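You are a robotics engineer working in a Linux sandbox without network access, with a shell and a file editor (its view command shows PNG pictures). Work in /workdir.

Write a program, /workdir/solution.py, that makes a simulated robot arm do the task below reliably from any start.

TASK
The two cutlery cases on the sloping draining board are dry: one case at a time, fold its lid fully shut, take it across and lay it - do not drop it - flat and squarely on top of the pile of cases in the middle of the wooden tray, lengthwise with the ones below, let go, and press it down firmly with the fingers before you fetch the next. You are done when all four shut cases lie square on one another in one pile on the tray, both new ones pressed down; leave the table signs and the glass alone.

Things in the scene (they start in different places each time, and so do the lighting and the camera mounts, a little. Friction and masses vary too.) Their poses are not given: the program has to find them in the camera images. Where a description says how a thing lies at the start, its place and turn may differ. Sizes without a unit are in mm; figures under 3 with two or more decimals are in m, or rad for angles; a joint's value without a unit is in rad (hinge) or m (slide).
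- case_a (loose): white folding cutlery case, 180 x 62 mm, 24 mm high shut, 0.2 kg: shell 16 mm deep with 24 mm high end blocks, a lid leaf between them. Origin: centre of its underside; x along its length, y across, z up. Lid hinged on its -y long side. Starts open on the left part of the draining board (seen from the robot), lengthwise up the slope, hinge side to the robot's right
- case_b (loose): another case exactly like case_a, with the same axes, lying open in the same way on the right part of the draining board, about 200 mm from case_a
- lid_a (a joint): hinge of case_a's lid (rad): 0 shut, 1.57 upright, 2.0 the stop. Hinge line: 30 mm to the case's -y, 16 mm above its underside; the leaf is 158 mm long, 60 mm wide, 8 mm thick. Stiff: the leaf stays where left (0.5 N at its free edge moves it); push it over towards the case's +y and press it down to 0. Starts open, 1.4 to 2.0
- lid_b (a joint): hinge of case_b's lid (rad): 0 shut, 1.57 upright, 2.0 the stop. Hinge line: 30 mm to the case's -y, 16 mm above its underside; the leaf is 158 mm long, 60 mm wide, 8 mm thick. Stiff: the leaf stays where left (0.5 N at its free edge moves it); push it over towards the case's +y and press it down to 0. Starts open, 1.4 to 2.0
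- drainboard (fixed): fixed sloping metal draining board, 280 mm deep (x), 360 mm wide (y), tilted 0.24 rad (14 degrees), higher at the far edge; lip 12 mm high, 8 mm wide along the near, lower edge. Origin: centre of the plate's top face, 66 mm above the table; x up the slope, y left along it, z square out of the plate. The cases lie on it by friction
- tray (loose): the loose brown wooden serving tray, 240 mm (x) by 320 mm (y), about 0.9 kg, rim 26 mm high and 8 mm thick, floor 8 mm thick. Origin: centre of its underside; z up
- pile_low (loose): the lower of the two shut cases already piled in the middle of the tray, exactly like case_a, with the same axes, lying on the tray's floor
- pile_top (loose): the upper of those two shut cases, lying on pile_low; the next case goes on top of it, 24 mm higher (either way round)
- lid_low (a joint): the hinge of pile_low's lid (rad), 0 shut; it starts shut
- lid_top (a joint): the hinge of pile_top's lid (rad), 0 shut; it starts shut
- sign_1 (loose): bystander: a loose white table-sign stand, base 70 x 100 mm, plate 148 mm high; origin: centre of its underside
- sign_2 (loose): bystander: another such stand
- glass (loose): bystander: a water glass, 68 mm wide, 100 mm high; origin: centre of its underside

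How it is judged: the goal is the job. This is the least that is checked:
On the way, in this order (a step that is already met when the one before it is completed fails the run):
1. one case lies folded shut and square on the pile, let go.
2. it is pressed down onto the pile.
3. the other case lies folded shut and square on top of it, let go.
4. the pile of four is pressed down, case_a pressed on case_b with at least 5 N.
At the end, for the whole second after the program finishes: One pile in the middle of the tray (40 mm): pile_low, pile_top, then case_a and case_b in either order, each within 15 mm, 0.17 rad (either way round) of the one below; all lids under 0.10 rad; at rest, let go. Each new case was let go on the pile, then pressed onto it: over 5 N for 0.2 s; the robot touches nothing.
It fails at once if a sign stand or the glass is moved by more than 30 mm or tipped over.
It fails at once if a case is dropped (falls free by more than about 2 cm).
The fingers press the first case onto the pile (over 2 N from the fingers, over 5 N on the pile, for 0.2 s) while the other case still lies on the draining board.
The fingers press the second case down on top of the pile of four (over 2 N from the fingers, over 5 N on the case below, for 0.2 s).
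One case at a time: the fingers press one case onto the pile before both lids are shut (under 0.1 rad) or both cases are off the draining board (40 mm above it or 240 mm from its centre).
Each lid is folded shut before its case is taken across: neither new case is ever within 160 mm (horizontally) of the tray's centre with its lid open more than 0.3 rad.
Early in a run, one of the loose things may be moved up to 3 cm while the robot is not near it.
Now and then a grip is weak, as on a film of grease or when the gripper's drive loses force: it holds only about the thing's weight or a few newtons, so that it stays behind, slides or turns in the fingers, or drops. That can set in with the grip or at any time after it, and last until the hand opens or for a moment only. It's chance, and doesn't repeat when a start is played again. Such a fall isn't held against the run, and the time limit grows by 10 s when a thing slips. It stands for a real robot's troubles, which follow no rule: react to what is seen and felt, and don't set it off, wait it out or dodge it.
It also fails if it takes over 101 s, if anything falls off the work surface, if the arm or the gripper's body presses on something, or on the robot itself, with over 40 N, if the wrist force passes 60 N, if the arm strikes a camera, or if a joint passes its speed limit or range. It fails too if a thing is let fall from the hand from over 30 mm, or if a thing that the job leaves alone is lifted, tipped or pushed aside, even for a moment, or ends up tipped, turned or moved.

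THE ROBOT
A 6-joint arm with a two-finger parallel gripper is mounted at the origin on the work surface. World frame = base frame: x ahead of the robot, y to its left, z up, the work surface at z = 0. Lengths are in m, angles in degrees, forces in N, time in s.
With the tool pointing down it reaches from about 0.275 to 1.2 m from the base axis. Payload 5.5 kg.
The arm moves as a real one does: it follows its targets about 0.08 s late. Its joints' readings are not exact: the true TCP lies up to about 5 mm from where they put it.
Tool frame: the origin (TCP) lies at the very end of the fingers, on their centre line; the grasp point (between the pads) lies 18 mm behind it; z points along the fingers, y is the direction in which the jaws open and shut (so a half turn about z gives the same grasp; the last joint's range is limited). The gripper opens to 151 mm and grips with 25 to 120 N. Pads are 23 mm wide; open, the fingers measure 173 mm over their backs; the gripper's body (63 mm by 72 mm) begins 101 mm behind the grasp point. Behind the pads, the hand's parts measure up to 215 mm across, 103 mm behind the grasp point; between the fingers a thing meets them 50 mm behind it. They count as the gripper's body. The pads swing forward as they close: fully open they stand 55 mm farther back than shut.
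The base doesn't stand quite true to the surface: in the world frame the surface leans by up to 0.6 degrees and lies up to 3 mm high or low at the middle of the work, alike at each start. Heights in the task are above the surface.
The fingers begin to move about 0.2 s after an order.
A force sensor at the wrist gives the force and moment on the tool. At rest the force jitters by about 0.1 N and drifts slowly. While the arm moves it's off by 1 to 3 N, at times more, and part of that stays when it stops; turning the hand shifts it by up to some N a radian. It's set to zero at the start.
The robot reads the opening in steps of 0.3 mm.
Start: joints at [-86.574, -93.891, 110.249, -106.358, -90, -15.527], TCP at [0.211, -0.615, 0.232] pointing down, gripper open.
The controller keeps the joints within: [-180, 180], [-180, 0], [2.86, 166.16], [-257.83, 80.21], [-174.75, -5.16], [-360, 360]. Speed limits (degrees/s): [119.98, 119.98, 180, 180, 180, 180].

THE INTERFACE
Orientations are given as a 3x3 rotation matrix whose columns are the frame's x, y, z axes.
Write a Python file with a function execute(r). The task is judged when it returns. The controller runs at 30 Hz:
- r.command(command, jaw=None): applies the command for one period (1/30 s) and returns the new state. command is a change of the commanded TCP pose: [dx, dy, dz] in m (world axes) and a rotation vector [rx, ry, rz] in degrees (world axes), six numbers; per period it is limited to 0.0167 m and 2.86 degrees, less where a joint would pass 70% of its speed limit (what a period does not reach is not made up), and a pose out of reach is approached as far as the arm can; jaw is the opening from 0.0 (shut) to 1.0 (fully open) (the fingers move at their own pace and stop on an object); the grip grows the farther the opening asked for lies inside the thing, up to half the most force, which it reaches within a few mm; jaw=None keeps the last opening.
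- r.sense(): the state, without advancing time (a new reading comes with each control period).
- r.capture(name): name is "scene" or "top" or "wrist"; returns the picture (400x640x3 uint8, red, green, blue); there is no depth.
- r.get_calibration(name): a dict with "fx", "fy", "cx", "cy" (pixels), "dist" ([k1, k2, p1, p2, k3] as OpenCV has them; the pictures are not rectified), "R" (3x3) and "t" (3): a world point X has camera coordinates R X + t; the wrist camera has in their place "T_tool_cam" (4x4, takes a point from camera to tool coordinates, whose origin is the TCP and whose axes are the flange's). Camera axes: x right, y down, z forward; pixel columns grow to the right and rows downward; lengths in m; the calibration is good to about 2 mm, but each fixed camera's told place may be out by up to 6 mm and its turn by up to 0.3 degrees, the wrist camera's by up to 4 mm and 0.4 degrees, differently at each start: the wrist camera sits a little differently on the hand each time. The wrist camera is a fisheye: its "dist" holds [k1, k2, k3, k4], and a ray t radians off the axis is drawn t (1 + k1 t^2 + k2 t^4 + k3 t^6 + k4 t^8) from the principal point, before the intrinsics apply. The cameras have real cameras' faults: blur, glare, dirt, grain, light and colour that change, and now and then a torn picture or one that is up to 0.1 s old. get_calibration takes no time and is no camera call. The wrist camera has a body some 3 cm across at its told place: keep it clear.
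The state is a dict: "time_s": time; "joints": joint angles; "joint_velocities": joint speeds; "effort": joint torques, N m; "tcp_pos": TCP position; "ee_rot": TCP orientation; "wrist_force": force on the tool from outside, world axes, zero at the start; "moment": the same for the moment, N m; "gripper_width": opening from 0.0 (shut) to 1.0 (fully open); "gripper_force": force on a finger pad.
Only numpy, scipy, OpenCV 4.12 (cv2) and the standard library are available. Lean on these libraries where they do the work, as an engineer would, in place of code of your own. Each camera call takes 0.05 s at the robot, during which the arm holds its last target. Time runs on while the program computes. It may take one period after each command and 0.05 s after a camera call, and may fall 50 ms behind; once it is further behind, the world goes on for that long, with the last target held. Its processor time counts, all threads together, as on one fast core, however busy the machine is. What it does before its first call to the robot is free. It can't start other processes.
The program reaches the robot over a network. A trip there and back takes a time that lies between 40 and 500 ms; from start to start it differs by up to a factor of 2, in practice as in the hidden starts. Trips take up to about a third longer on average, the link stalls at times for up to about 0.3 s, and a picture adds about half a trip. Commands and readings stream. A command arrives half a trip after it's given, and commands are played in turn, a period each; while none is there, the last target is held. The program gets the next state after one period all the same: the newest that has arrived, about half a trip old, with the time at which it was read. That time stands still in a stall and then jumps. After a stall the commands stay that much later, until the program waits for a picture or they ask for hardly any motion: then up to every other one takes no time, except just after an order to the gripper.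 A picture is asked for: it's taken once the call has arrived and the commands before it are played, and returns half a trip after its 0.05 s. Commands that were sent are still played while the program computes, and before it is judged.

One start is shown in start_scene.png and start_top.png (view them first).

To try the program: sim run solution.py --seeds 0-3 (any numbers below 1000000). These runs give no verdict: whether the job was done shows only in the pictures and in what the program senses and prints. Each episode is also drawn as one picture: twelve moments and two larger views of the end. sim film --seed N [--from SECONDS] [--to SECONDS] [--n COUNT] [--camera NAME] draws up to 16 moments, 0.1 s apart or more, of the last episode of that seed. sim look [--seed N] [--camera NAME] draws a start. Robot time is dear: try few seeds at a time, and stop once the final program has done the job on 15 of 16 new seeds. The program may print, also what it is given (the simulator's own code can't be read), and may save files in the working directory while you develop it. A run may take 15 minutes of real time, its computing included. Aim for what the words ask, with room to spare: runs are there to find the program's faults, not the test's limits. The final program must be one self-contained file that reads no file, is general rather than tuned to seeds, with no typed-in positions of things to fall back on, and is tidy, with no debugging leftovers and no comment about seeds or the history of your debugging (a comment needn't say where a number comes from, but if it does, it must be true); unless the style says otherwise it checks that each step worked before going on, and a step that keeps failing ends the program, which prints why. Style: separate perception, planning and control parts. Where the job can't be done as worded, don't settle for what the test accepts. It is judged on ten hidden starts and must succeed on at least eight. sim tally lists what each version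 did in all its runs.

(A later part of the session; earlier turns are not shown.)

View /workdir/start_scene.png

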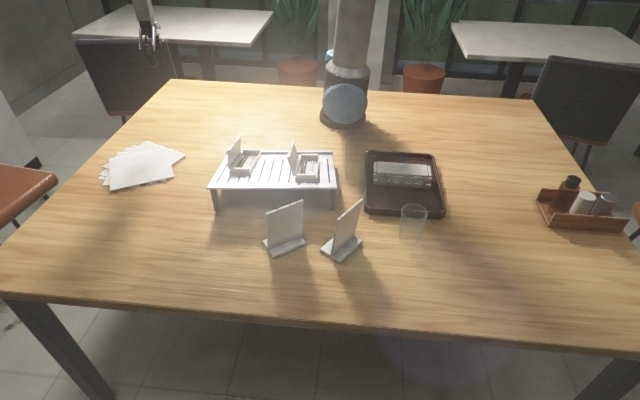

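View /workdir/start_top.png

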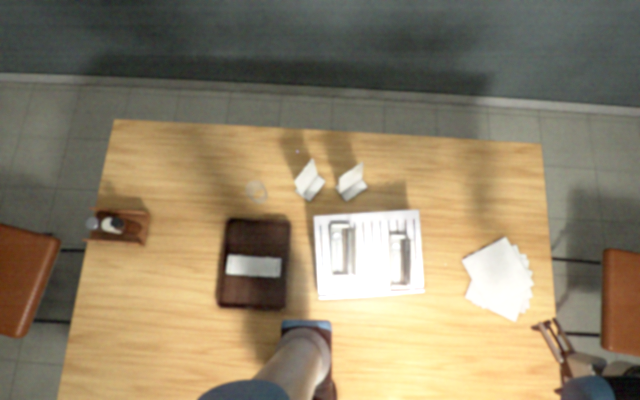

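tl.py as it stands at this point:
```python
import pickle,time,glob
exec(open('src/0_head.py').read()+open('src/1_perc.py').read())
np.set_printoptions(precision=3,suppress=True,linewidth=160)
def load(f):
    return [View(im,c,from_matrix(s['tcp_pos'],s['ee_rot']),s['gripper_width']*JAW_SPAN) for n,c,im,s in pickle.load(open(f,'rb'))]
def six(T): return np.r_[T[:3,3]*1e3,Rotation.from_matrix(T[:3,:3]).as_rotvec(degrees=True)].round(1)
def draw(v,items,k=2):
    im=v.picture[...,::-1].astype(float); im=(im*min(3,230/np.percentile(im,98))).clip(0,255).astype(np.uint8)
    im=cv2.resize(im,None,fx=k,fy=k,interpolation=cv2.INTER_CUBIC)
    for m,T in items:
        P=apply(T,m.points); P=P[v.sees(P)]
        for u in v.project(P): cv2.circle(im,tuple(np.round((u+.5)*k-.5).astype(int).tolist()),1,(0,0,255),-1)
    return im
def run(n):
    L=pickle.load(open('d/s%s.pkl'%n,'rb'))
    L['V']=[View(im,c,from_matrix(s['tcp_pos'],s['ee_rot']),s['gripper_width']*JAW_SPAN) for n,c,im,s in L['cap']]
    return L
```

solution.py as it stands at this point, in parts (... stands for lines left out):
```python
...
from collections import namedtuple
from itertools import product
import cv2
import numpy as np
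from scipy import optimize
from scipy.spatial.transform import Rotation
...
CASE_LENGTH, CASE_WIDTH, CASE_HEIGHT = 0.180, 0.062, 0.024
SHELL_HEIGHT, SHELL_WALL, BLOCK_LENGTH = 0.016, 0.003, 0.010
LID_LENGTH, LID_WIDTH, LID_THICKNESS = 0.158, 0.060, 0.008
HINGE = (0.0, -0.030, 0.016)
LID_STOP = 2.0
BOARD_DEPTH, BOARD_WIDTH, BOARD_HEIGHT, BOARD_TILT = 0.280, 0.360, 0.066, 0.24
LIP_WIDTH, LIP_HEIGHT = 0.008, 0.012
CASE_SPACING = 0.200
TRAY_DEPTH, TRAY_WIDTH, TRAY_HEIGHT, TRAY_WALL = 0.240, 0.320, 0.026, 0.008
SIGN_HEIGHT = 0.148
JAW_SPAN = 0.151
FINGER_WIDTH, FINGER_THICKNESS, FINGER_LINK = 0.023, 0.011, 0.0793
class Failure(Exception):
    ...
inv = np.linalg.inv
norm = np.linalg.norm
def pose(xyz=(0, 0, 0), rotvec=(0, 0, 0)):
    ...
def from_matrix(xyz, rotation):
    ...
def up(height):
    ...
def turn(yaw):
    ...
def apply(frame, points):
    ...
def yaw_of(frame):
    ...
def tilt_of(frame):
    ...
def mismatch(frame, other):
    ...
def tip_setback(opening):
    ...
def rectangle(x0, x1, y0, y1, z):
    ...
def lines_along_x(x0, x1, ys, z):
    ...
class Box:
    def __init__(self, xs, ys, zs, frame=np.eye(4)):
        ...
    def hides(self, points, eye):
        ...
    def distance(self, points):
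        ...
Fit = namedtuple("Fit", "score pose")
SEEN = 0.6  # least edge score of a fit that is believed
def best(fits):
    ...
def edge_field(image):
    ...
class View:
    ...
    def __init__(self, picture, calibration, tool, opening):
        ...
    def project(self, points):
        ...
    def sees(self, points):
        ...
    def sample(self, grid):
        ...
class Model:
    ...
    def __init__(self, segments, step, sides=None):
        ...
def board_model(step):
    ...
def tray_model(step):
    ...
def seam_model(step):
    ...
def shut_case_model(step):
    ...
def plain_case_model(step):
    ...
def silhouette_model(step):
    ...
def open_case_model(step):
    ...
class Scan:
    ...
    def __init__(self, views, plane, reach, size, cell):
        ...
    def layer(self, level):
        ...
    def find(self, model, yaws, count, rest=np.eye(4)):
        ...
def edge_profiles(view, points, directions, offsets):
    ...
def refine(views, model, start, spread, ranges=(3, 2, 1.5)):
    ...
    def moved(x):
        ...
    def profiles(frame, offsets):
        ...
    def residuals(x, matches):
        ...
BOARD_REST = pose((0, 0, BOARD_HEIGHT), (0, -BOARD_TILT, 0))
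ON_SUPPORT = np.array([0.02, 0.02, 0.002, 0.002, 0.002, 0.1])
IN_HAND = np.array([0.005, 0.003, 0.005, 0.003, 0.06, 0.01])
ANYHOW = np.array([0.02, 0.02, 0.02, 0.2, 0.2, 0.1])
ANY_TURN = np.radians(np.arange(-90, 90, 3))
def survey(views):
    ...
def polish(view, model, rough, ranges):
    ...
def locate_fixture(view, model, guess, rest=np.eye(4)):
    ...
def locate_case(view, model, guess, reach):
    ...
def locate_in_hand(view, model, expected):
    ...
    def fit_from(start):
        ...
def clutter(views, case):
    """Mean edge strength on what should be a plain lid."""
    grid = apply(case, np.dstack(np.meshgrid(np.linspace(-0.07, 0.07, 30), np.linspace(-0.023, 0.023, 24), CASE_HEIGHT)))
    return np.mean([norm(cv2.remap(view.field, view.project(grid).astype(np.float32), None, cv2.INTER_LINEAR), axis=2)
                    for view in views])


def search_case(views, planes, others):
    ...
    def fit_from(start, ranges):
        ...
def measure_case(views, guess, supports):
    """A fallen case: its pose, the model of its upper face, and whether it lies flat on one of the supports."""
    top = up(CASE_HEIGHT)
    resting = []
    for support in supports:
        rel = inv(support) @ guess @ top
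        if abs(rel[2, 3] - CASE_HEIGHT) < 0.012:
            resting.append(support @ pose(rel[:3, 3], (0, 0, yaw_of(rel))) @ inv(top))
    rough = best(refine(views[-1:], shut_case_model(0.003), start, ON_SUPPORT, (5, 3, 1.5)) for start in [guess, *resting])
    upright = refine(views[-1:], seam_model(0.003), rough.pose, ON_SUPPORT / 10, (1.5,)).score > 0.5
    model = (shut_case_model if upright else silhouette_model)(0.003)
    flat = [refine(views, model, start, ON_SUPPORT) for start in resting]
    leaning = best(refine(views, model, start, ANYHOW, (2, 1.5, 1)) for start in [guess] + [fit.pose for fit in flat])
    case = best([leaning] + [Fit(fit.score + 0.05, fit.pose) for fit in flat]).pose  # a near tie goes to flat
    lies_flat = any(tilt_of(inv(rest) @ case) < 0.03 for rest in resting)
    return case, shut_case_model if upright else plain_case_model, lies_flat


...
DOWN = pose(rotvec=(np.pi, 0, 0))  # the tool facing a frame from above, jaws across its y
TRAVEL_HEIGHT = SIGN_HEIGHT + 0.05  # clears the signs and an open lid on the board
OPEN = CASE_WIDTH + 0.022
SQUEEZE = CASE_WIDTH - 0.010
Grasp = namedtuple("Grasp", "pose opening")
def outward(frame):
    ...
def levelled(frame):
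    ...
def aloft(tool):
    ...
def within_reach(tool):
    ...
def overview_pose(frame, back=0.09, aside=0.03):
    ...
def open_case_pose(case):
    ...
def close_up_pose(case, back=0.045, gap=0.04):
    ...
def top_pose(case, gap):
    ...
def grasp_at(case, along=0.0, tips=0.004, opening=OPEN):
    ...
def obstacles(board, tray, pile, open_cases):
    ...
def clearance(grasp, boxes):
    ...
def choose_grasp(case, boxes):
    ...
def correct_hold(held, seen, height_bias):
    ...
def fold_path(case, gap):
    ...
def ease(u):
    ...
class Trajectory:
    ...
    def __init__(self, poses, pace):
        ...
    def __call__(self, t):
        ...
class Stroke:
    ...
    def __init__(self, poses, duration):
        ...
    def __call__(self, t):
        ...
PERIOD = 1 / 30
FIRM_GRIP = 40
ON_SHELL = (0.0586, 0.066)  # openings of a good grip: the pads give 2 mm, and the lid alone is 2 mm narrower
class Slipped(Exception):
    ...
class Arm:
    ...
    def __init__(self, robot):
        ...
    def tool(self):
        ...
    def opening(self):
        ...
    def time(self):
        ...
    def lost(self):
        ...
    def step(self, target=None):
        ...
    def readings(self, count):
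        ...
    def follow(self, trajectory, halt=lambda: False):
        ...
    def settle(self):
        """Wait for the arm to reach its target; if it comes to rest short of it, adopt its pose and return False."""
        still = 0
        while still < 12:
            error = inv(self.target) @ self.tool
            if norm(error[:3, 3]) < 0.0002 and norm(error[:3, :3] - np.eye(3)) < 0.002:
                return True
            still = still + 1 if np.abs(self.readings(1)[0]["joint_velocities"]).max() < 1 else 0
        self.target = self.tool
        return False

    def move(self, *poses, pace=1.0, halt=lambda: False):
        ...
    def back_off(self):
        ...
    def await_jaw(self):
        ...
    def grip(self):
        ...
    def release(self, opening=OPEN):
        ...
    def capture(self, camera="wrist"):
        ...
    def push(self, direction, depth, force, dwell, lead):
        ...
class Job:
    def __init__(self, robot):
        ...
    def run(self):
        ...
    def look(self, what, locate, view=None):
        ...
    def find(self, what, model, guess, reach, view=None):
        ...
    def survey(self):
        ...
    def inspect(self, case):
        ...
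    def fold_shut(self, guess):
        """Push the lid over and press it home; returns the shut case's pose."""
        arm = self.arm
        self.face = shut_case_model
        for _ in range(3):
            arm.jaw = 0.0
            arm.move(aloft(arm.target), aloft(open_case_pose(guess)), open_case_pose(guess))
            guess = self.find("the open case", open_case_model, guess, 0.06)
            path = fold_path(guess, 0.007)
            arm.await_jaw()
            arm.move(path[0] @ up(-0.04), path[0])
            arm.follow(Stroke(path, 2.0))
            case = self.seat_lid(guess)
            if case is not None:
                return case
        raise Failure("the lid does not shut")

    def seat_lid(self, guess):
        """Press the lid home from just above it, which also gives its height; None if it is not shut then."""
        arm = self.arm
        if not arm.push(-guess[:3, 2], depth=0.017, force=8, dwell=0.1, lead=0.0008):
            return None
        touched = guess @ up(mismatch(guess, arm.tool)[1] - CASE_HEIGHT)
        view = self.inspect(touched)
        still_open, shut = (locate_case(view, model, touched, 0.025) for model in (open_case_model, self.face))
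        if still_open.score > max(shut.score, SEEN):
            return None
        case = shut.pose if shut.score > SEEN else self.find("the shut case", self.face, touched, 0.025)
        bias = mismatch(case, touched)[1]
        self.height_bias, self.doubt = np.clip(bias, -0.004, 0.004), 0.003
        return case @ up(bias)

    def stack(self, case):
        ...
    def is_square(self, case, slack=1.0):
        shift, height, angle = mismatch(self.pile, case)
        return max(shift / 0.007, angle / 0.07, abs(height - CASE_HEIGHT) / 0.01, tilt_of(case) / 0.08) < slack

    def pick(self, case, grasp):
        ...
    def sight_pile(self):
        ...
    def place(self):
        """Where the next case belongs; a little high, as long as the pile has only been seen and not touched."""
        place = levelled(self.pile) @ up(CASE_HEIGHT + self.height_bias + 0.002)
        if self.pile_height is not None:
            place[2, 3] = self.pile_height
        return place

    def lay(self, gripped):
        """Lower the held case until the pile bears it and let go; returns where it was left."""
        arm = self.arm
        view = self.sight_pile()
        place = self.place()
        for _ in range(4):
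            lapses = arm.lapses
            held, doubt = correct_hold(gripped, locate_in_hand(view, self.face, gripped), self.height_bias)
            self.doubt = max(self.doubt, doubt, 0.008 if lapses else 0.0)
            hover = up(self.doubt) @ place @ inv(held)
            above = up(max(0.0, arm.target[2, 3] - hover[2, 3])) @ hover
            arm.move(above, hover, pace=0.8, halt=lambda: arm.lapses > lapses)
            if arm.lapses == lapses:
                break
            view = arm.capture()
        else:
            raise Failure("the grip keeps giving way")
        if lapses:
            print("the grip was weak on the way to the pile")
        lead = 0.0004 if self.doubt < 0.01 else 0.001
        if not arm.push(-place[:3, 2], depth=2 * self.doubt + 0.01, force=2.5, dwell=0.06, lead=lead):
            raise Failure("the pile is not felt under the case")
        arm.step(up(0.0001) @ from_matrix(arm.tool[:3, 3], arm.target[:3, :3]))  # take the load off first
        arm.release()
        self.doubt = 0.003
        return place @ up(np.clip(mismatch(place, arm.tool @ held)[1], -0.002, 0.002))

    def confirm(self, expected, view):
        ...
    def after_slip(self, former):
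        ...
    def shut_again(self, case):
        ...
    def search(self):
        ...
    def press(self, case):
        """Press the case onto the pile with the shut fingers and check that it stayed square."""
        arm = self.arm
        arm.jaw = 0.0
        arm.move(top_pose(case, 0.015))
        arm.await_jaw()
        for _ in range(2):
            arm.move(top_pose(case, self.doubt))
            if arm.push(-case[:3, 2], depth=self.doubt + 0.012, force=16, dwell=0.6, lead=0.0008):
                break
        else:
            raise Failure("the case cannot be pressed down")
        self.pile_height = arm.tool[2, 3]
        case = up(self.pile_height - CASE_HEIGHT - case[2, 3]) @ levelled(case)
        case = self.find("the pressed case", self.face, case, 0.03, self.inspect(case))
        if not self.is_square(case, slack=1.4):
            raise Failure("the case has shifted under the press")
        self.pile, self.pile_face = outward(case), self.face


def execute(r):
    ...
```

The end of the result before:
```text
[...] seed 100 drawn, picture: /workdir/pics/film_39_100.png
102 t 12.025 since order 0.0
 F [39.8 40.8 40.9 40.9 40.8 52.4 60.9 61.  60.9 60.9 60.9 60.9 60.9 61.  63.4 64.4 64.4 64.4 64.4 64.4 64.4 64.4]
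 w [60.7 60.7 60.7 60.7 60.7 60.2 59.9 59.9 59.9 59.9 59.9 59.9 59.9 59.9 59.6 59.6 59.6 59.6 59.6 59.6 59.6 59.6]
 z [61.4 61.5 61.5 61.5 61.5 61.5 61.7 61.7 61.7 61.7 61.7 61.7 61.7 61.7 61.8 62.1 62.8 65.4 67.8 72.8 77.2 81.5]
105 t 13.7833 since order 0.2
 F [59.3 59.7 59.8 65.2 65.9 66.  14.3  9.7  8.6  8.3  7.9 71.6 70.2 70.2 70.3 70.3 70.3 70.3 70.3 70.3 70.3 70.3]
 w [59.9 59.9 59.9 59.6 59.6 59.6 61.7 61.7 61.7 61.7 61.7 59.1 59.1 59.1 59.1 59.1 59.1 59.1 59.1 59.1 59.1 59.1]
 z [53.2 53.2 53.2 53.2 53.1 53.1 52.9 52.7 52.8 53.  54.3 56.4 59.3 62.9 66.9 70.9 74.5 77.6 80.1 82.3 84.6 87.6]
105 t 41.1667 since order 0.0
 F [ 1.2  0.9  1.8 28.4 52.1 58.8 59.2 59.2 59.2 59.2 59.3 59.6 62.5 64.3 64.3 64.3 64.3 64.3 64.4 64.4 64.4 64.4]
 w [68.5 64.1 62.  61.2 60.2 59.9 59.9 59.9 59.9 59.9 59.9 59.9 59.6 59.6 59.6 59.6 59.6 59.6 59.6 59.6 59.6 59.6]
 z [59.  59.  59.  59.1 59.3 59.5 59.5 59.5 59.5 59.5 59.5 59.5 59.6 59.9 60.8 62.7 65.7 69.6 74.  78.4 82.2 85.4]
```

```bash
cd /workdir; python3 - <<'E'
def sub(f,*pairs):
    s=open(f).read()
    for a,b in pairs:
        assert s.count(a)==1,(a,s.count(a)); s=s.replace(a,b)
    open(f,'w').write(s)
sub('src/4_job.py',
 ("fold_path(guess, 0.007)","fold_path(guess @ up(self.height_bias / 2), 0.01)"),
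 ("depth=0.017, force=8","depth=0.021, force=8"),
 ("np.clip(bias, -0.004, 0.004)","np.clip(bias, -0.004, 0.006)"),
 ("self.height_bias + 0.002)","self.height_bias + 0.003)"),
 ("[1], -0.002, 0.002))","[1], -0.0025, 0.002))"),
 ("        self.doubt = 0.003\n        return place","        self.doubt = 0.0035\n        return place"),
 ("self.doubt < 0.01 else","self.doubt < 0.014 else"),
 ("abs(height - CASE_HEIGHT) / 0.01,","abs(height - CASE_HEIGHT) / 0.012,"),
 ("        self.pile, self.pile_face = outward(case), self.face\n",'''        shift, _, angle = mismatch(self.pile, case)
        print("pressed down, %.1f mm and %.1f degrees from the case below" % (1000 * shift, np.degrees(angle)))
        self.pile, self.pile_face = outward(case), self.face
'''))
sub('src/3_ctrl.py',("still < 12","still < 24"))
sub('src/1_perc.py',
 ("    grid = apply(case, np.dstack(np.meshgrid(np.linspace(-0.07, 0.07, 30), np.linspace(-0.023, 0.023, 24), CASE_HEIGHT)))",
  "    xs, ys = np.linspace(-0.07, 0.07, 30), np.linspace(-0.023, 0.023, 24)\n    grid = apply(case, np.dstack(np.meshgrid(xs, ys, CASE_HEIGHT)))"),
 ("(5, 3, 1.5)) for start in [guess, *resting])","(5, 3, 1.5))\n                 for start in [guess, *resting])"))
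E
cat src/*.py > solution.py; sim run solution.py --seeds 200-207 | grep -v printed: | sed 's/peaks.*limit)//' | tee f1.txt
```

```bash
cd /workdir; cat src/0_head.py src/1_perc.py src/2_plan.py | sed -n '1,30p;105,620p'
```

```text
seed 200: ran (63.25 s, 1.49 s of it while the program computed)
  : {'wrist_N': 32.05, 'joint_speed': 0.65}
    pressed down, 0.9 mm and 0.3 degrees from the case below
    pressed down, 1.0 mm and 0.4 degrees from the case below
    done: both cases are shut, laid square on the pile and pressed down
seed 201: ran (67.28 s, 1.52 s of it while the program computed)
  : {'wrist_N': 23.71, 'joint_speed': 0.47}
    pressed down, 0.5 mm and 0.3 degrees from the case below
    pressed down, 0.1 mm and 0.1 degrees from the case below
    done: both cases are shut, laid square on the pile and pressed down
seed 202: ran (66.11 s, 1.45 s of it while the program computed)
  : {'wrist_N': 23.15, 'joint_speed': 0.49}
    the grip was weak on the way to the pile
    pressed down, 0.7 mm and 0.0 degrees from the case below
    pressed down, 0.7 mm and 0.0 degrees from the case below
    done: both cases are shut, laid square on the pile and pressed down
seed 203: ran (61.44 s, 1.45 s of it while the program computed)
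  : {'wrist_N': 25.67, 'joint_speed': 0.62}
    pressed down, 0.9 mm and 0.1 degrees from the case below
    pressed down, 0.7 mm and 0.1 degrees from the case below
    done: both cases are shut, laid square on the pile and pressed down
seed 204: ran (61.66 s, 1.37 s of it while the program computed)
  : {'wrist_N': 29.11, 'joint_speed': 0.43}
    the grip was weak on the way to the pile
    pressed down, 0.8 mm and 0.1 degrees from the case below
    pressed down, 0.6 mm and 0.1 degrees from the case below
    done: both cases are shut, laid square on the pile and pressed down
seed 205: ran (78.8 s, 2.14 s of it while the program computed)
  : {'wrist_N': 20.19, 'joint_speed': 0.66}
    pressed down, 1.1 mm and 0.0 degrees from the case below
    the case slipped at 51.0 s
    pressed down, 0.9 mm and 0.1 degrees from the case below
    done: both cases are shut, laid square on the pile and pressed down
seed 206: ran (58.19 s, 1.51 s of it while the program computed)
  : {'wrist_N': 26.99, 'joint_speed': 0.54}
    pressed down, 1.1 mm and 1.0 degrees from the case below
    pressed down, 0.9 mm and 0.1 degrees from the case below
    done: both cases are shut, laid square on the pile and pressed down
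seed 207: ran (61.99 s, 1.55 s of it while the program computed)
  : {'wrist_N': 23.6, 'joint_speed': 0.42}
    pressed down, 0.7 mm and 0.1 degrees from the case below
    pressed down, 0.6 mm and 0.0 degrees from the case below
    done: both cases are shut, laid square on the pile and pressed down
seed 200 drawn, picture: /workdir/pics/film_47_200.png
seed 201 drawn, picture: /workdir/pics/film_47_201.png
seed 202 drawn, picture: /workdir/pics/film_47_202.png
seed 203 drawn, picture: /workdir/pics/film_47_203.png
seed 204 drawn, picture: /workdir/pics/film_47_204.png
seed 205 drawn, picture: /workdir/pics/film_47_205.png
seed 206 drawn, picture: /workdir/pics/film_47_206.png
seed 207 drawn, picture: /workdir/pics/film_47_207.png
8 run
```

```text
"""Fold two cutlery cases shut and stack them on the pile on the tray.

Perception fits 3-D edge models to camera pictures, planning turns the fitted
poses into tool poses, control moves the arm, and Job strings them together.
Poses are 4x4 matrices; units are m, rad, N and s.
"""
from collections import namedtuple
from itertools import product

import cv2
import numpy as np
from scipy import optimize
from scipy.spatial.transform import Rotation

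cv2.setNumThreads(1)

CASE_LENGTH, CASE_WIDTH, CASE_HEIGHT = 0.180, 0.062, 0.024
SHELL_HEIGHT, SHELL_WALL, BLOCK_LENGTH = 0.016, 0.003, 0.010
LID_LENGTH, LID_WIDTH, LID_THICKNESS = 0.158, 0.060, 0.008
HINGE = (0.0, -0.030, 0.016)
LID_STOP = 2.0
BOARD_DEPTH, BOARD_WIDTH, BOARD_HEIGHT, BOARD_TILT = 0.280, 0.360, 0.066, 0.24
LIP_WIDTH, LIP_HEIGHT = 0.008, 0.012
CASE_SPACING = 0.200
TRAY_DEPTH, TRAY_WIDTH, TRAY_HEIGHT, TRAY_WALL = 0.240, 0.320, 0.026, 0.008
SIGN_HEIGHT = 0.148

JAW_SPAN = 0.151
FINGER_WIDTH, FINGER_THICKNESS, FINGER_LINK = 0.023, 0.011, 0.0793

        return np.minimum(a, b).max(axis=1).clip(min=0) < np.maximum(a, b).min(axis=1).clip(max=1)

    def distance(self, points):
        local = apply(inv(self.frame), points)
        return norm(local - local.clip(self.lo, self.hi), axis=-1)


# ---------------------------------------------------------------- perception

Fit = namedtuple("Fit", "score pose")
SEEN = 0.6  # least edge score of a fit that is believed


def best(fits):
    return max(fits, key=lambda fit: fit.score)


def edge_field(image):
    """Per pixel: contrast-normalised edge strength times (cos, sin) of twice the gradient's angle."""
    noise = 0.02
    gx = cv2.Sobel(image, cv2.CV_32F, 1, 0, scale=1 / 8)
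    gy = cv2.Sobel(image, cv2.CV_32F, 0, 1, scale=1 / 8)
    xx, yy, xy = (cv2.transform(product, np.ones((1, 3))) for product in (gx * gx, gy * gy, gx * gy))
    energy = xx + yy
    scale = np.sqrt(energy * (cv2.GaussianBlur(energy, (0, 0), 2.0) + noise**2)) + 1e-9
    return cv2.merge([(xx - yy) / scale, 2 * xy / scale])


class View:
    """One picture, with the geometry of the camera that took it."""

    def __init__(self, picture, calibration, tool, opening):
        self.picture, self.calibration, self.tool = picture, calibration, tool
        self.on_wrist = "T_tool_cam" in calibration
        if self.on_wrist:
            self.from_world = inv(tool @ calibration["T_tool_cam"])
        else:
            self.from_world = from_matrix(calibration["t"], calibration["R"])
        self.eye = inv(self.from_world)[:3, 3]
        self.image = cv2.GaussianBlur(np.log(picture.astype(np.float32) + 20), (0, 0), 0.6)
        self.field = edge_field(self.image)
        tip, gap = -tip_setback(opening), opening / 2 - 0.004
        self.hand = [Box((-0.1, 0.02), (-0.11, 0.11), (-0.22, -0.135), tool)]
        for side in (-1, 1):
            self.hand += [Box((-0.014, 0.014), (side * gap, side * (gap + 0.02)), (-0.11, tip + 0.002), tool),
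                          Box((-0.019, 0.019), (side * gap, side * (gap + 0.045)), (-0.11, tip - 0.035), tool),
                          Box((-0.016, 0.016), (side * 0.65 * gap, side * gap), (-0.11, tip - 0.05), tool)]

    def project(self, points):
        c, k = self.calibration, self.calibration["dist"]
        x, y, z = np.moveaxis(apply(self.from_world, points), -1, 0)
        if self.on_wrist:
            radius = np.hypot(x, y) + 1e-9
            angle = np.arctan2(radius, z)
            gain = angle * np.polyval([*k[3::-1], 1], angle * angle) / radius
            x, y = x * gain, y * gain
        else:
            x, y = x / z, y / z
            r2 = x * x + y * y
            gain = np.polyval([k[4], k[1], k[0], 1], r2) + 2 * (k[2] * y + k[3] * x)
            x, y = x * gain + k[3] * r2, y * gain + k[2] * r2
        return np.stack([c["fx"] * x + c["cx"], c["fy"] * y + c["cy"]], axis=-1)

    def sees(self, points):
        pixels = self.project(points)
        inside = ((pixels > 3) & (pixels < np.array(self.image.shape[1::-1]) - 4)).all(axis=1)
        return inside & ~np.any([box.hides(points, self.eye) for box in self.hand], axis=0)

    def sample(self, grid):
        """The log colour at a grid of world points."""
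        return cv2.remap(self.image, self.project(grid).astype(np.float32), None,
                         cv2.INTER_LINEAR, borderMode=cv2.BORDER_REPLICATE)


class Model:
    """Points along a thing's edges, with the edges' directions and, if it matters, the side they show from."""

    def __init__(self, segments, step, sides=None):
        segments = np.vstack(segments)
        spans = segments[:, 1] - segments[:, 0]
        lengths = norm(spans, axis=1)
        counts = np.round(lengths / step).astype(int).clip(min=1)
        owner = np.repeat(np.arange(len(counts)), counts)
        along = np.concatenate([(np.arange(n) + 0.5) / n for n in counts])
        self.points = segments[owner, 0] + along[:, None] * spans[owner]
        self.directions = (spans / lengths[:, None])[owner]
        self.sides = np.zeros_like(self.points) if sides is None else sides[owner]


def board_model(step):
    """The plate's outline, the lip and the four slots that show between the cases."""
    x, y = BOARD_DEPTH / 2, BOARD_WIDTH / 2
    slot_edges = np.add.outer(0.029 * np.arange(-1.5, 2), [-0.002, 0.002]).ravel()
    return Model([rectangle(-x, x, -y, y, 0)[:3], rectangle(-x, LIP_WIDTH - x, -y, y, LIP_HEIGHT),
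                  lines_along_x(-0.04, 0.04, slot_edges, 0)], step)


def tray_model(step):
    x, y = TRAY_DEPTH / 2, TRAY_WIDTH / 2
    return Model([rectangle(-x, x, -y, y, TRAY_HEIGHT)], step)


def seam_model(step):
    """Both edges of the gaps between a shut lid and the end blocks."""
    return Model([rectangle(-x, x, -0.029, 0.029, CASE_HEIGHT)[1::2] for x in (0.0785, 0.0805)], step)


def shut_case_model(step):
    """The tops of the lid and of the end blocks."""
    blocks = [rectangle(end * 0.0805, end * CASE_LENGTH / 2, -0.029, 0.029, CASE_HEIGHT) for end in (-1, 1)]
    return Model([rectangle(-0.0785, 0.0785, -LID_WIDTH / 2, LID_WIDTH / 2, CASE_HEIGHT),
                  *(block[1::2] for block in blocks)], step)


def plain_case_model(step):
    """The outline of a case's upper face, whichever way up it lies."""
    x, y = CASE_LENGTH / 2, CASE_WIDTH / 2
    return Model([rectangle(-x, x, -y, y, CASE_HEIGHT)], step)


def silhouette_model(step):
    """A case's outline from any side: the lower edge of the walls that show, the upper edge of the others."""
    x, y = CASE_LENGTH / 2, (CASE_WIDTH + LID_WIDTH) / 4
    walls = np.array([(0, -1, 0), (1, 0, 0), (0, 1, 0), (-1, 0, 0)])
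    return Model([rectangle(-x, x, -y, y, z) for z in (0, CASE_HEIGHT)], step, np.vstack([walls, -walls]))


def open_case_model(step):
    """The end blocks, the front wall and the cutlery; the lid is left out, as its angle is unknown."""
    x, y = CASE_LENGTH / 2, CASE_WIDTH / 2
    inner = x - BLOCK_LENGTH
    blocks = [rectangle(end * inner, end * x, -0.029, 0.029, CASE_HEIGHT) for end in (-1, 1)]
    wall = lines_along_x(-inner, inner, (y - SHELL_WALL, y), SHELL_HEIGHT)
    chopsticks = lines_along_x(-0.07, 0.074, (-0.0075, -0.0125, -0.0165, -0.0215), 0.006)
    around = np.linspace(0, 2 * np.pi, 33)
    bowl = np.column_stack([0.0465 + 0.016 * np.cos(around), 0.01 + 0.016 * np.sin(around), np.full(33, 0.007)])
    return Model([*blocks, wall, chopsticks, np.stack([bowl[:-1], bowl[1:]], axis=1)], step)


class Scan:
    """Exhaustive search for a model over shifts along, and turns about the normal of, a plane."""

    def __init__(self, views, plane, reach, size, cell):
        self.views, self.plane, self.cell = views, plane, cell
        self.nx, self.ny = (int(r / cell) for r in reach)
        self.pad = int(size / cell) + 2
        self.layers = {}

    def layer(self, level):
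        """The views' edge field, as if all they show lay this many cells above the plane."""
        if level not in self.layers:
            xs, ys = (np.arange(-n - self.pad, n + self.pad + 1) for n in (self.nx, self.ny))
            grid = apply(self.plane, self.cell * np.dstack(np.meshgrid(xs, ys, level)))
            field = sum(edge_field(view.sample(grid)) for view in self.views) / len(self.views)
            self.layers[level] = cv2.split(cv2.GaussianBlur(field, (0, 0), 0.8))
        return self.layers[level]

    def find(self, model, yaws, count, rest=np.eye(4)):
        """The best few poses of a model whose unshifted, unturned pose on the plane is rest."""
        points, directions = apply(rest, model.points), model.directions @ rest[:3, :3].T
        flat = np.abs(directions[:, 2]) < 0.3
        points, headings = points[flat] / self.cell, np.arctan2(directions[flat, 1], directions[flat, 0])
        layers = [self.layer(2 * round(z / 2)) for z in points[:, 2]]
        scores = np.zeros((len(yaws), 2 * self.ny + 1, 2 * self.nx + 1), np.float32)
        for score, yaw in zip(scores, yaws):
            cells = np.round(apply(turn(yaw), points)).astype(int) + self.pad
            angles = 2 * (headings + yaw)
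            for (i, j, _), (a, b), cos, sin in zip(cells.tolist(), layers, np.cos(angles), np.sin(angles)):
                window = np.s_[j:j + score.shape[0], i:i + score.shape[1]]
                score -= cv2.addWeighted(a[window], cos, b[window], sin, 0)
        fits = []
        for _ in range(count):
            k, j, i = np.unravel_index(scores.argmax(), scores.shape)
            shift = pose((self.cell * (i - self.nx), self.cell * (j - self.ny), 0), (0, 0, yaws[k]))
            fits.append(Fit(scores[k, j, i] / len(points), self.plane @ shift @ rest))
            scores[max(k - 2, 0):k + 3, max(j - 2, 0):j + 3, max(i - 3, 0):i + 4] = -np.inf
        return fits


def edge_profiles(view, points, directions, offsets):
    """Edge strength across each projected edge point, with its pixel and its normal in the picture."""
    pixels = view.project(points)
    normals = (view.project(points + 0.001 * directions) - pixels)[:, ::-1] * (1, -1)
    normals /= norm(normals, axis=1, keepdims=True) + 1e-9
    probes = pixels[:, None] + np.array(offsets)[:, None] * normals[:, None]
    field = cv2.remap(view.field, probes.astype(np.float32), None, cv2.INTER_CUBIC)
    nx, ny = normals.T[:, :, None]
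    return field[..., 0] * (nx * nx - ny * ny) + field[..., 1] * 2 * nx * ny, pixels, normals


def refine(views, model, start, spread, ranges=(3, 2, 1.5)):
    """Pull a model onto the nearest edges; spread is the prior's width in x, y, z, roll, pitch, yaw."""
    parts = []
    for view in views:
        showing = ((apply(inv(start), view.eye) - model.points) * model.sides).sum(axis=1) >= 0
        keep = showing & view.sees(apply(start, model.points))
        if keep.sum() > 0.15 * showing.sum():
            parts.append((view, model.points[keep], model.directions[keep]))
    if not parts:
        return Fit(0.0, start)

    def moved(x):
        return start @ pose(*np.split(x * spread, 2))

    def profiles(frame, offsets):
        return [edge_profiles(view, apply(frame, points), directions @ frame[:3, :3].T, offsets)
                for view, points, directions in parts]

    def residuals(x, matches):
        frame = moved(x)
        return np.concatenate([x] + [((view.project(apply(frame, points)) - targets) * pull).sum(axis=1)
                                     for (view, points, _), (targets, pull) in zip(parts, matches)])

    x = np.zeros(6)
    for reach in ranges:
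        offsets = np.arange(-reach, reach + 0.01, 0.25)
        matches = []
        for strength, pixels, normals in profiles(moved(x), offsets):
            strength = strength * np.exp(-0.3 * (offsets / reach) ** 2)
            shift = offsets[strength.argmax(axis=1)]
            weight = strength.max(axis=1).clip(0, 1) / (1 + (1.5 * shift / reach) ** 2)
            matches.append((pixels + shift[:, None] * normals, weight[:, None] * normals))
        x = optimize.least_squares(residuals, x, args=(matches,), method="lm", ftol=1e-2).x
    return Fit(np.vstack([p[0] for p in profiles(moved(x), [0.0])]).mean(), moved(x))


BOARD_REST = pose((0, 0, BOARD_HEIGHT), (0, -BOARD_TILT, 0))
ON_SUPPORT = np.array([0.02, 0.02, 0.002, 0.002, 0.002, 0.1])
IN_HAND = np.array([0.005, 0.003, 0.005, 0.003, 0.06, 0.01])
ANYHOW = np.array([0.02, 0.02, 0.02, 0.2, 0.2, 0.1])
ANY_TURN = np.radians(np.arange(-90, 90, 3))


def survey(views):
    """Rough fits of the board, the tray and the pile's top case, searched over the table before the robot."""
    scan = Scan(views, pose((0.6, 0, 0)), (0.35, 0.6), 0.24, 0.006)
    board = scan.find(board_model(0.02), np.radians(np.arange(-66, 67, 3)), 1, BOARD_REST)[0]
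    tray = best(fit if mismatch(fit.pose, board.pose)[0] > 0.25 else fit._replace(score=0.0)
                for fit in scan.find(tray_model(0.02), ANY_TURN, 12))
    middle = Scan(views, tray.pose @ up(TRAY_WALL + CASE_HEIGHT), (0.05, 0.05), 0.1, 0.004)
    return board, tray, middle.find(shut_case_model(0.012), ANY_TURN, 1)[0]


def polish(view, model, rough, ranges):
    """The best refinement of the rough fits, the first two also tried a little higher and lower."""
    starts = [fit.pose for fit in rough] + [fit.pose @ up(z) for fit in rough[:2] for z in (-0.005, 0.005)]
    return best(refine([view], model, start, ON_SUPPORT, ranges) for start in starts)


def locate_fixture(view, model, guess, rest=np.eye(4)):
    """The board or the tray near the guess; rest is its pose over its place on the table."""
    scan = Scan([view], guess @ inv(rest), (0.045, 0.045), 0.24, 0.003)
    rough = scan.find(model(0.015), np.radians(np.arange(-6, 7)), 5, rest)
    return polish(view, model(0.008), rough, (7, 4, 2, 1.5))


def locate_case(view, model, guess, reach):
    """The case within reach of the guess, on the same support."""
    rough = Scan([view], guess, (reach, reach), 0.1, 0.0015).find(model(0.006), np.linspace(-0.3, 0.3, 25), 4)
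    return polish(view, model(0.003), rough, (3, 2, 1.5))


def locate_in_hand(view, model, expected):
    """The held case in the tool's frame; between the pads it can only slide and pitch."""
    def fit_from(start):
        return refine([view], model(0.003), view.tool @ expected @ start, IN_HAND, (5, 3, 2, 1.5))

    fit = fit_from(np.eye(4))
    if fit.score < 1.15:
        pivot = up(CASE_HEIGHT / 2)
        turned = best(fit_from(pivot @ pose((slide, 0, 0), (0, pitch, 0)) @ inv(pivot))
                      for pitch in np.linspace(-0.6, 0.6, 7) for slide in (-0.01, 0, 0.01))
        if turned.score > fit.score + 0.15:
            fit = turned
    return fit._replace(pose=inv(view.tool) @ fit.pose)


def clutter(views, case):
    """Mean edge strength on what should be a plain lid."""
    xs, ys = np.linspace(-0.07, 0.07, 30), np.linspace(-0.023, 0.023, 24)
    grid = apply(case, np.dstack(np.meshgrid(xs, ys, CASE_HEIGHT)))
    return np.mean([norm(cv2.remap(view.field, view.project(grid).astype(np.float32), None, cv2.INTER_LINEAR), axis=2)
                    for view in views])


def search_case(views, planes, others):
    """A shut case lying anyhow on or near one of the planes that is none of the other cases."""
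    model = silhouette_model(0.005)

    def fit_from(start, ranges):
        fit = refine(views, model, start, ANYHOW, ranges)
        known = any(shift < 0.03 and height < CASE_HEIGHT / 2 for shift, height, _ in
                    (mismatch(other, fit.pose) for other in others))
        return Fit(-1.0 if known or fit.pose[2, 3] < -0.015 else fit.score - clutter(views, fit.pose), fit.pose)

    rough = [fit for plane in planes for view in views
             for fit in Scan([view], plane, (0.18, 0.18), 0.1, 0.004).find(plain_case_model(0.012), ANY_TURN, 4)]
    rough.sort(key=lambda fit: clutter(views, fit.pose) - fit.score)
    starts = []
    for fit in rough:
        if sum(mismatch(start, fit.pose)[0] < 0.03 for start in starts) < 4:
            starts.append(fit.pose)
    fits = sorted((fit_from(start, (10, 6, 3, 2)) for start in starts[:16]), key=lambda fit: -fit.score)
    top = up(CASE_HEIGHT)
    nudges = [pose((sign * x, 0, 0), (sign * roll, sign * pitch, 0)) for sign in (-1, 1)
              for x, roll, pitch in ((0.01, 0, 0), (0, 0.5, 0), (0, 0, 0.3))]
    return best(fits + [fit_from(fit.pose @ top @ nudge @ inv(top), (6, 4, 2, 1.5))
                        for fit in fits[:2] for nudge in nudges])


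def measure_case(views, guess, supports):
    """A fallen case: its pose, the model of its upper face, and whether it lies flat on one of the supports."""
    top = up(CASE_HEIGHT)
    resting = []
    for support in supports:
        rel = inv(support) @ guess @ top
        if abs(rel[2, 3] - CASE_HEIGHT) < 0.012:
            resting.append(support @ pose(rel[:3, 3], (0, 0, yaw_of(rel))) @ inv(top))
    rough = best(refine(views[-1:], shut_case_model(0.003), start, ON_SUPPORT, (5, 3, 1.5))
                 for start in [guess, *resting])
    upright = refine(views[-1:], seam_model(0.003), rough.pose, ON_SUPPORT / 10, (1.5,)).score > 0.5
    model = (shut_case_model if upright else silhouette_model)(0.003)
    flat = [refine(views, model, start, ON_SUPPORT) for start in resting]
    leaning = best(refine(views, model, start, ANYHOW, (2, 1.5, 1)) for start in [guess] + [fit.pose for fit in flat])
    case = best([leaning] + [Fit(fit.score + 0.05, fit.pose) for fit in flat]).pose  # a near tie goes to flat
    lies_flat = any(tilt_of(inv(rest) @ case) < 0.03 for rest in resting)
    return case, shut_case_model if upright else plain_case_model, lies_flat


# ------------------------------------------------------------------ planning

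DOWN = pose(rotvec=(np.pi, 0, 0))  # the tool facing a frame from above, jaws across its y
TRAVEL_HEIGHT = SIGN_HEIGHT + 0.05  # clears the signs and an open lid on the board
OPEN = CASE_WIDTH + 0.022
SQUEEZE = CASE_WIDTH - 0.010

Grasp = namedtuple("Grasp", "pose opening")


def outward(frame):
    """Of a frame and its half turn, the one that keeps the wrist camera away from the arm."""
    return frame if frame[:2, 0] @ frame[:2, 3] >= 0 else frame @ turn(np.pi)


def levelled(frame):
    return pose(frame[:3, 3], (0, 0, yaw_of(frame)))


def aloft(tool):
    return up(max(0.0, TRAVEL_HEIGHT - tool[2, 3])) @ tool


def within_reach(tool):
    """The pose, shifted away from the base if the wrist would come too close to it."""
    wrist = apply(tool, (0, 0, -0.38))[:2]
    return pose((*(wrist * max(0.0, 0.3 / norm(wrist) - 1)), 0)) @ tool


def overview_pose(frame, back=0.09, aside=0.03):
    """Upright at travel height, with the thing at frame in sight ahead of the fingers."""
    return within_reach(aloft(levelled(frame) @ pose((-back, aside, 0)) @ DOWN))


def open_case_pose(case):
    """Upright, just higher than an open lid, looking into the case from the side away from it."""
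    return within_reach(levelled(case) @ pose((-0.085, 0.03, 0.105)) @ DOWN)


def close_up_pose(case, back=0.045, gap=0.04):
    return within_reach(case @ pose((-back, 0.005, CASE_HEIGHT + gap)) @ DOWN)


def top_pose(case, gap):
    return case @ up(CASE_HEIGHT + gap) @ DOWN


def grasp_at(case, along=0.0, tips=0.004, opening=OPEN):
    """A grasp across the case, with the fingertips ending this far above its underside."""
    return Grasp(case @ pose((along, 0, tips - tip_setback(CASE_WIDTH))) @ DOWN, opening)


def obstacles(board, tray, pile, open_cases):
    """Boxes round what the hand must not meet; floors are set a little low, as the case shows their height better."""
    (bx, by), (tx, ty), (cx, cy) = np.array([(BOARD_DEPTH, BOARD_WIDTH), (TRAY_DEPTH, TRAY_WIDTH),
                                             (CASE_LENGTH, CASE_WIDTH)]) / 2
    boxes = [Box((-2, 2), (-2, 2), (-1, -0.004), tray),
             Box((-bx, bx), (-by, by), (-0.1, -0.003), board),
             Box((-bx, LIP_WIDTH - bx), (-by, by), (0, LIP_HEIGHT), board),
             Box((-tx, tx), (-ty, ty), (0, TRAY_WALL - 0.003), tray),
             Box((-cx, cx), (-cy, cy), (-0.1, CASE_HEIGHT), pile)]
    for side in (-1, 1):
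        boxes += [Box((side * tx, side * (tx - TRAY_WALL)), (-ty, ty), (0, TRAY_HEIGHT), tray),
                  Box((-tx, tx), (side * ty, side * (ty - TRAY_WALL)), (0, TRAY_HEIGHT), tray)]
    for case in open_cases:
        boxes += [Box((-cx, cx), (-cy, cy), (0, CASE_HEIGHT), case),
                  Box((-LID_LENGTH / 2, LID_LENGTH / 2), (-0.062, -0.02), (0, SHELL_HEIGHT + LID_WIDTH), case)]
    return boxes


def clearance(grasp, boxes):
    """The least distance of fingers and links from the boxes on the way down to the grasp."""
    gap, tip = grasp.opening / 2, -tip_setback(CASE_WIDTH)
    outline = [(CASE_WIDTH / 2, tip), (gap + FINGER_THICKNESS, -tip_setback(grasp.opening)),
               (gap + 0.028, tip - 0.045), (gap + 0.035, tip - 0.07)]
    points = [(x, side * y, z - lift) for y, z in outline for side in (-1, 1)
              for x in np.linspace(-0.5, 0.5, 5) * FINGER_WIDTH for lift in np.arange(0, 0.06, 0.006)]
    return min(box.distance(apply(grasp.pose, points)).min() for box in boxes)


def choose_grasp(case, boxes):
    """The grasp with room for the fingers that is nearest the case's middle, or None."""
    options = []
    for along, tips, opening in product(np.linspace(-0.075, 0.075, 11), (0.0045, 0.008), (OPEN, OPEN - 0.01)):
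        grasp = grasp_at(case, along, tips, opening)
        room = clearance(grasp, boxes)
        if room > 0.002:
            options.append((min(room, 0.005) - 0.02 * abs(along) - 0.1 * tips + 0.02 * opening, grasp))
    return max(options, key=lambda option: option[0])[1] if options else None


def correct_hold(held, seen, height_bias):
    """The case's pose in the hand, given its fit in the picture, and the doubt about its lowest point.

    Taking the sideways place from the same camera that sees the pile cancels
    the error of its mount. Height and pitch are seen less well: a case that
    looks lower only adds to the doubt, and only a clear pitch is taken over.
    """
    if seen.score < SEEN:
        return held, 0.015
    change = inv(held) @ up(-height_bias) @ seen.pose
    sunk, change[2, 3] = max(0.0, -change[2, 3]), 0.0
    if tilt_of(change) > 0.06:
        return held @ change, 0.015 + sunk
    return held @ pose(change[:3, 3]), 0.003 + 1.3 * sunk


def fold_path(case, gap):
    """Poses that sweep the shut fingers from behind the lid's stop round the hinge to gap above the shut lid.

    The push is near the free edge, where it takes least force, and spirals in
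    towards the hinge, so that the fingers' friction holds the case down.
    """
    angles = np.linspace(np.pi / 2, gap / 0.044, 12)
    radii = np.linspace(0.051, 0.044, 12)
    corners = [apply(pose(HINGE, (LID_STOP, 0, 0)), (0, LID_WIDTH, LID_THICKNESS)) + (0, -0.012, -0.009)]
    corners += [apply(pose(HINGE, (a, 0, 0)), (0, r, LID_THICKNESS)) for a, r in zip(angles, radii)]
    return [case @ pose(corner - (0, FINGER_THICKNESS, 0)) @ DOWN for corner in corners]


def ease(u):
    u = np.clip(u, 0, 1)
    return u**3 * (10 - 15 * u + 6 * u * u)


class Trajectory:
    """Minimum-jerk legs through a list of poses, overlapping so as to round the corners."""

    def __init__(self, poses, pace):
        self.start, self.legs, self.duration = poses[0], [], 0.0
        previous = 0.0
        for a, b in zip(poses, poses[1:]):
            shift = b[:3, 3] - a[:3, 3]
            spin = Rotation.from_matrix(b[:3, :3] @ a[:3, :3].T).as_rotvec()
            wrists = np.linspace(apply(a, (0, 0, -0.38)), apply(b, (0, 0, -0.38)), 9)[:, :2]
            slew = norm(wrists[-1] - wrists[0]) / norm(wrists, axis=1).min()
            time = max(0.2, 2.2 * np.sqrt(norm(shift)), slew / 0.62, (norm(spin) + slew) / 1.1) / pace
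            begin = self.duration - 0.3 * min(previous, time)
            self.legs.append((begin, time, shift, spin))
            self.duration, previous = begin + time, time

    def __call__(self, t):
        frame = self.start
        for begin, time, shift, spin in self.legs:
            s = ease((t - begin) / time)
            frame = from_matrix(frame[:3, 3] + s * shift, pose(rotvec=s * spin)[:3, :3] @ frame[:3, :3])
        return frame


class Stroke:
    """One smooth stroke along a polyline of poses that share their orientation."""

    def __init__(self, poses, duration):
        self.rotation, self.duration = poses[0][:3, :3], duration
        self.points = np.array([frame[:3, 3] for frame in poses])
        self.lengths = np.r_[0, np.cumsum(norm(np.diff(self.points, axis=0), axis=1))]

    def __call__(self, t):
        s = self.lengths[-1] * np.sin(np.pi / 2 * min(t / self.duration, 1)) ** 2
        return from_matrix([np.interp(s, self.lengths, axis) for axis in self.points.T], self.rotation)
```

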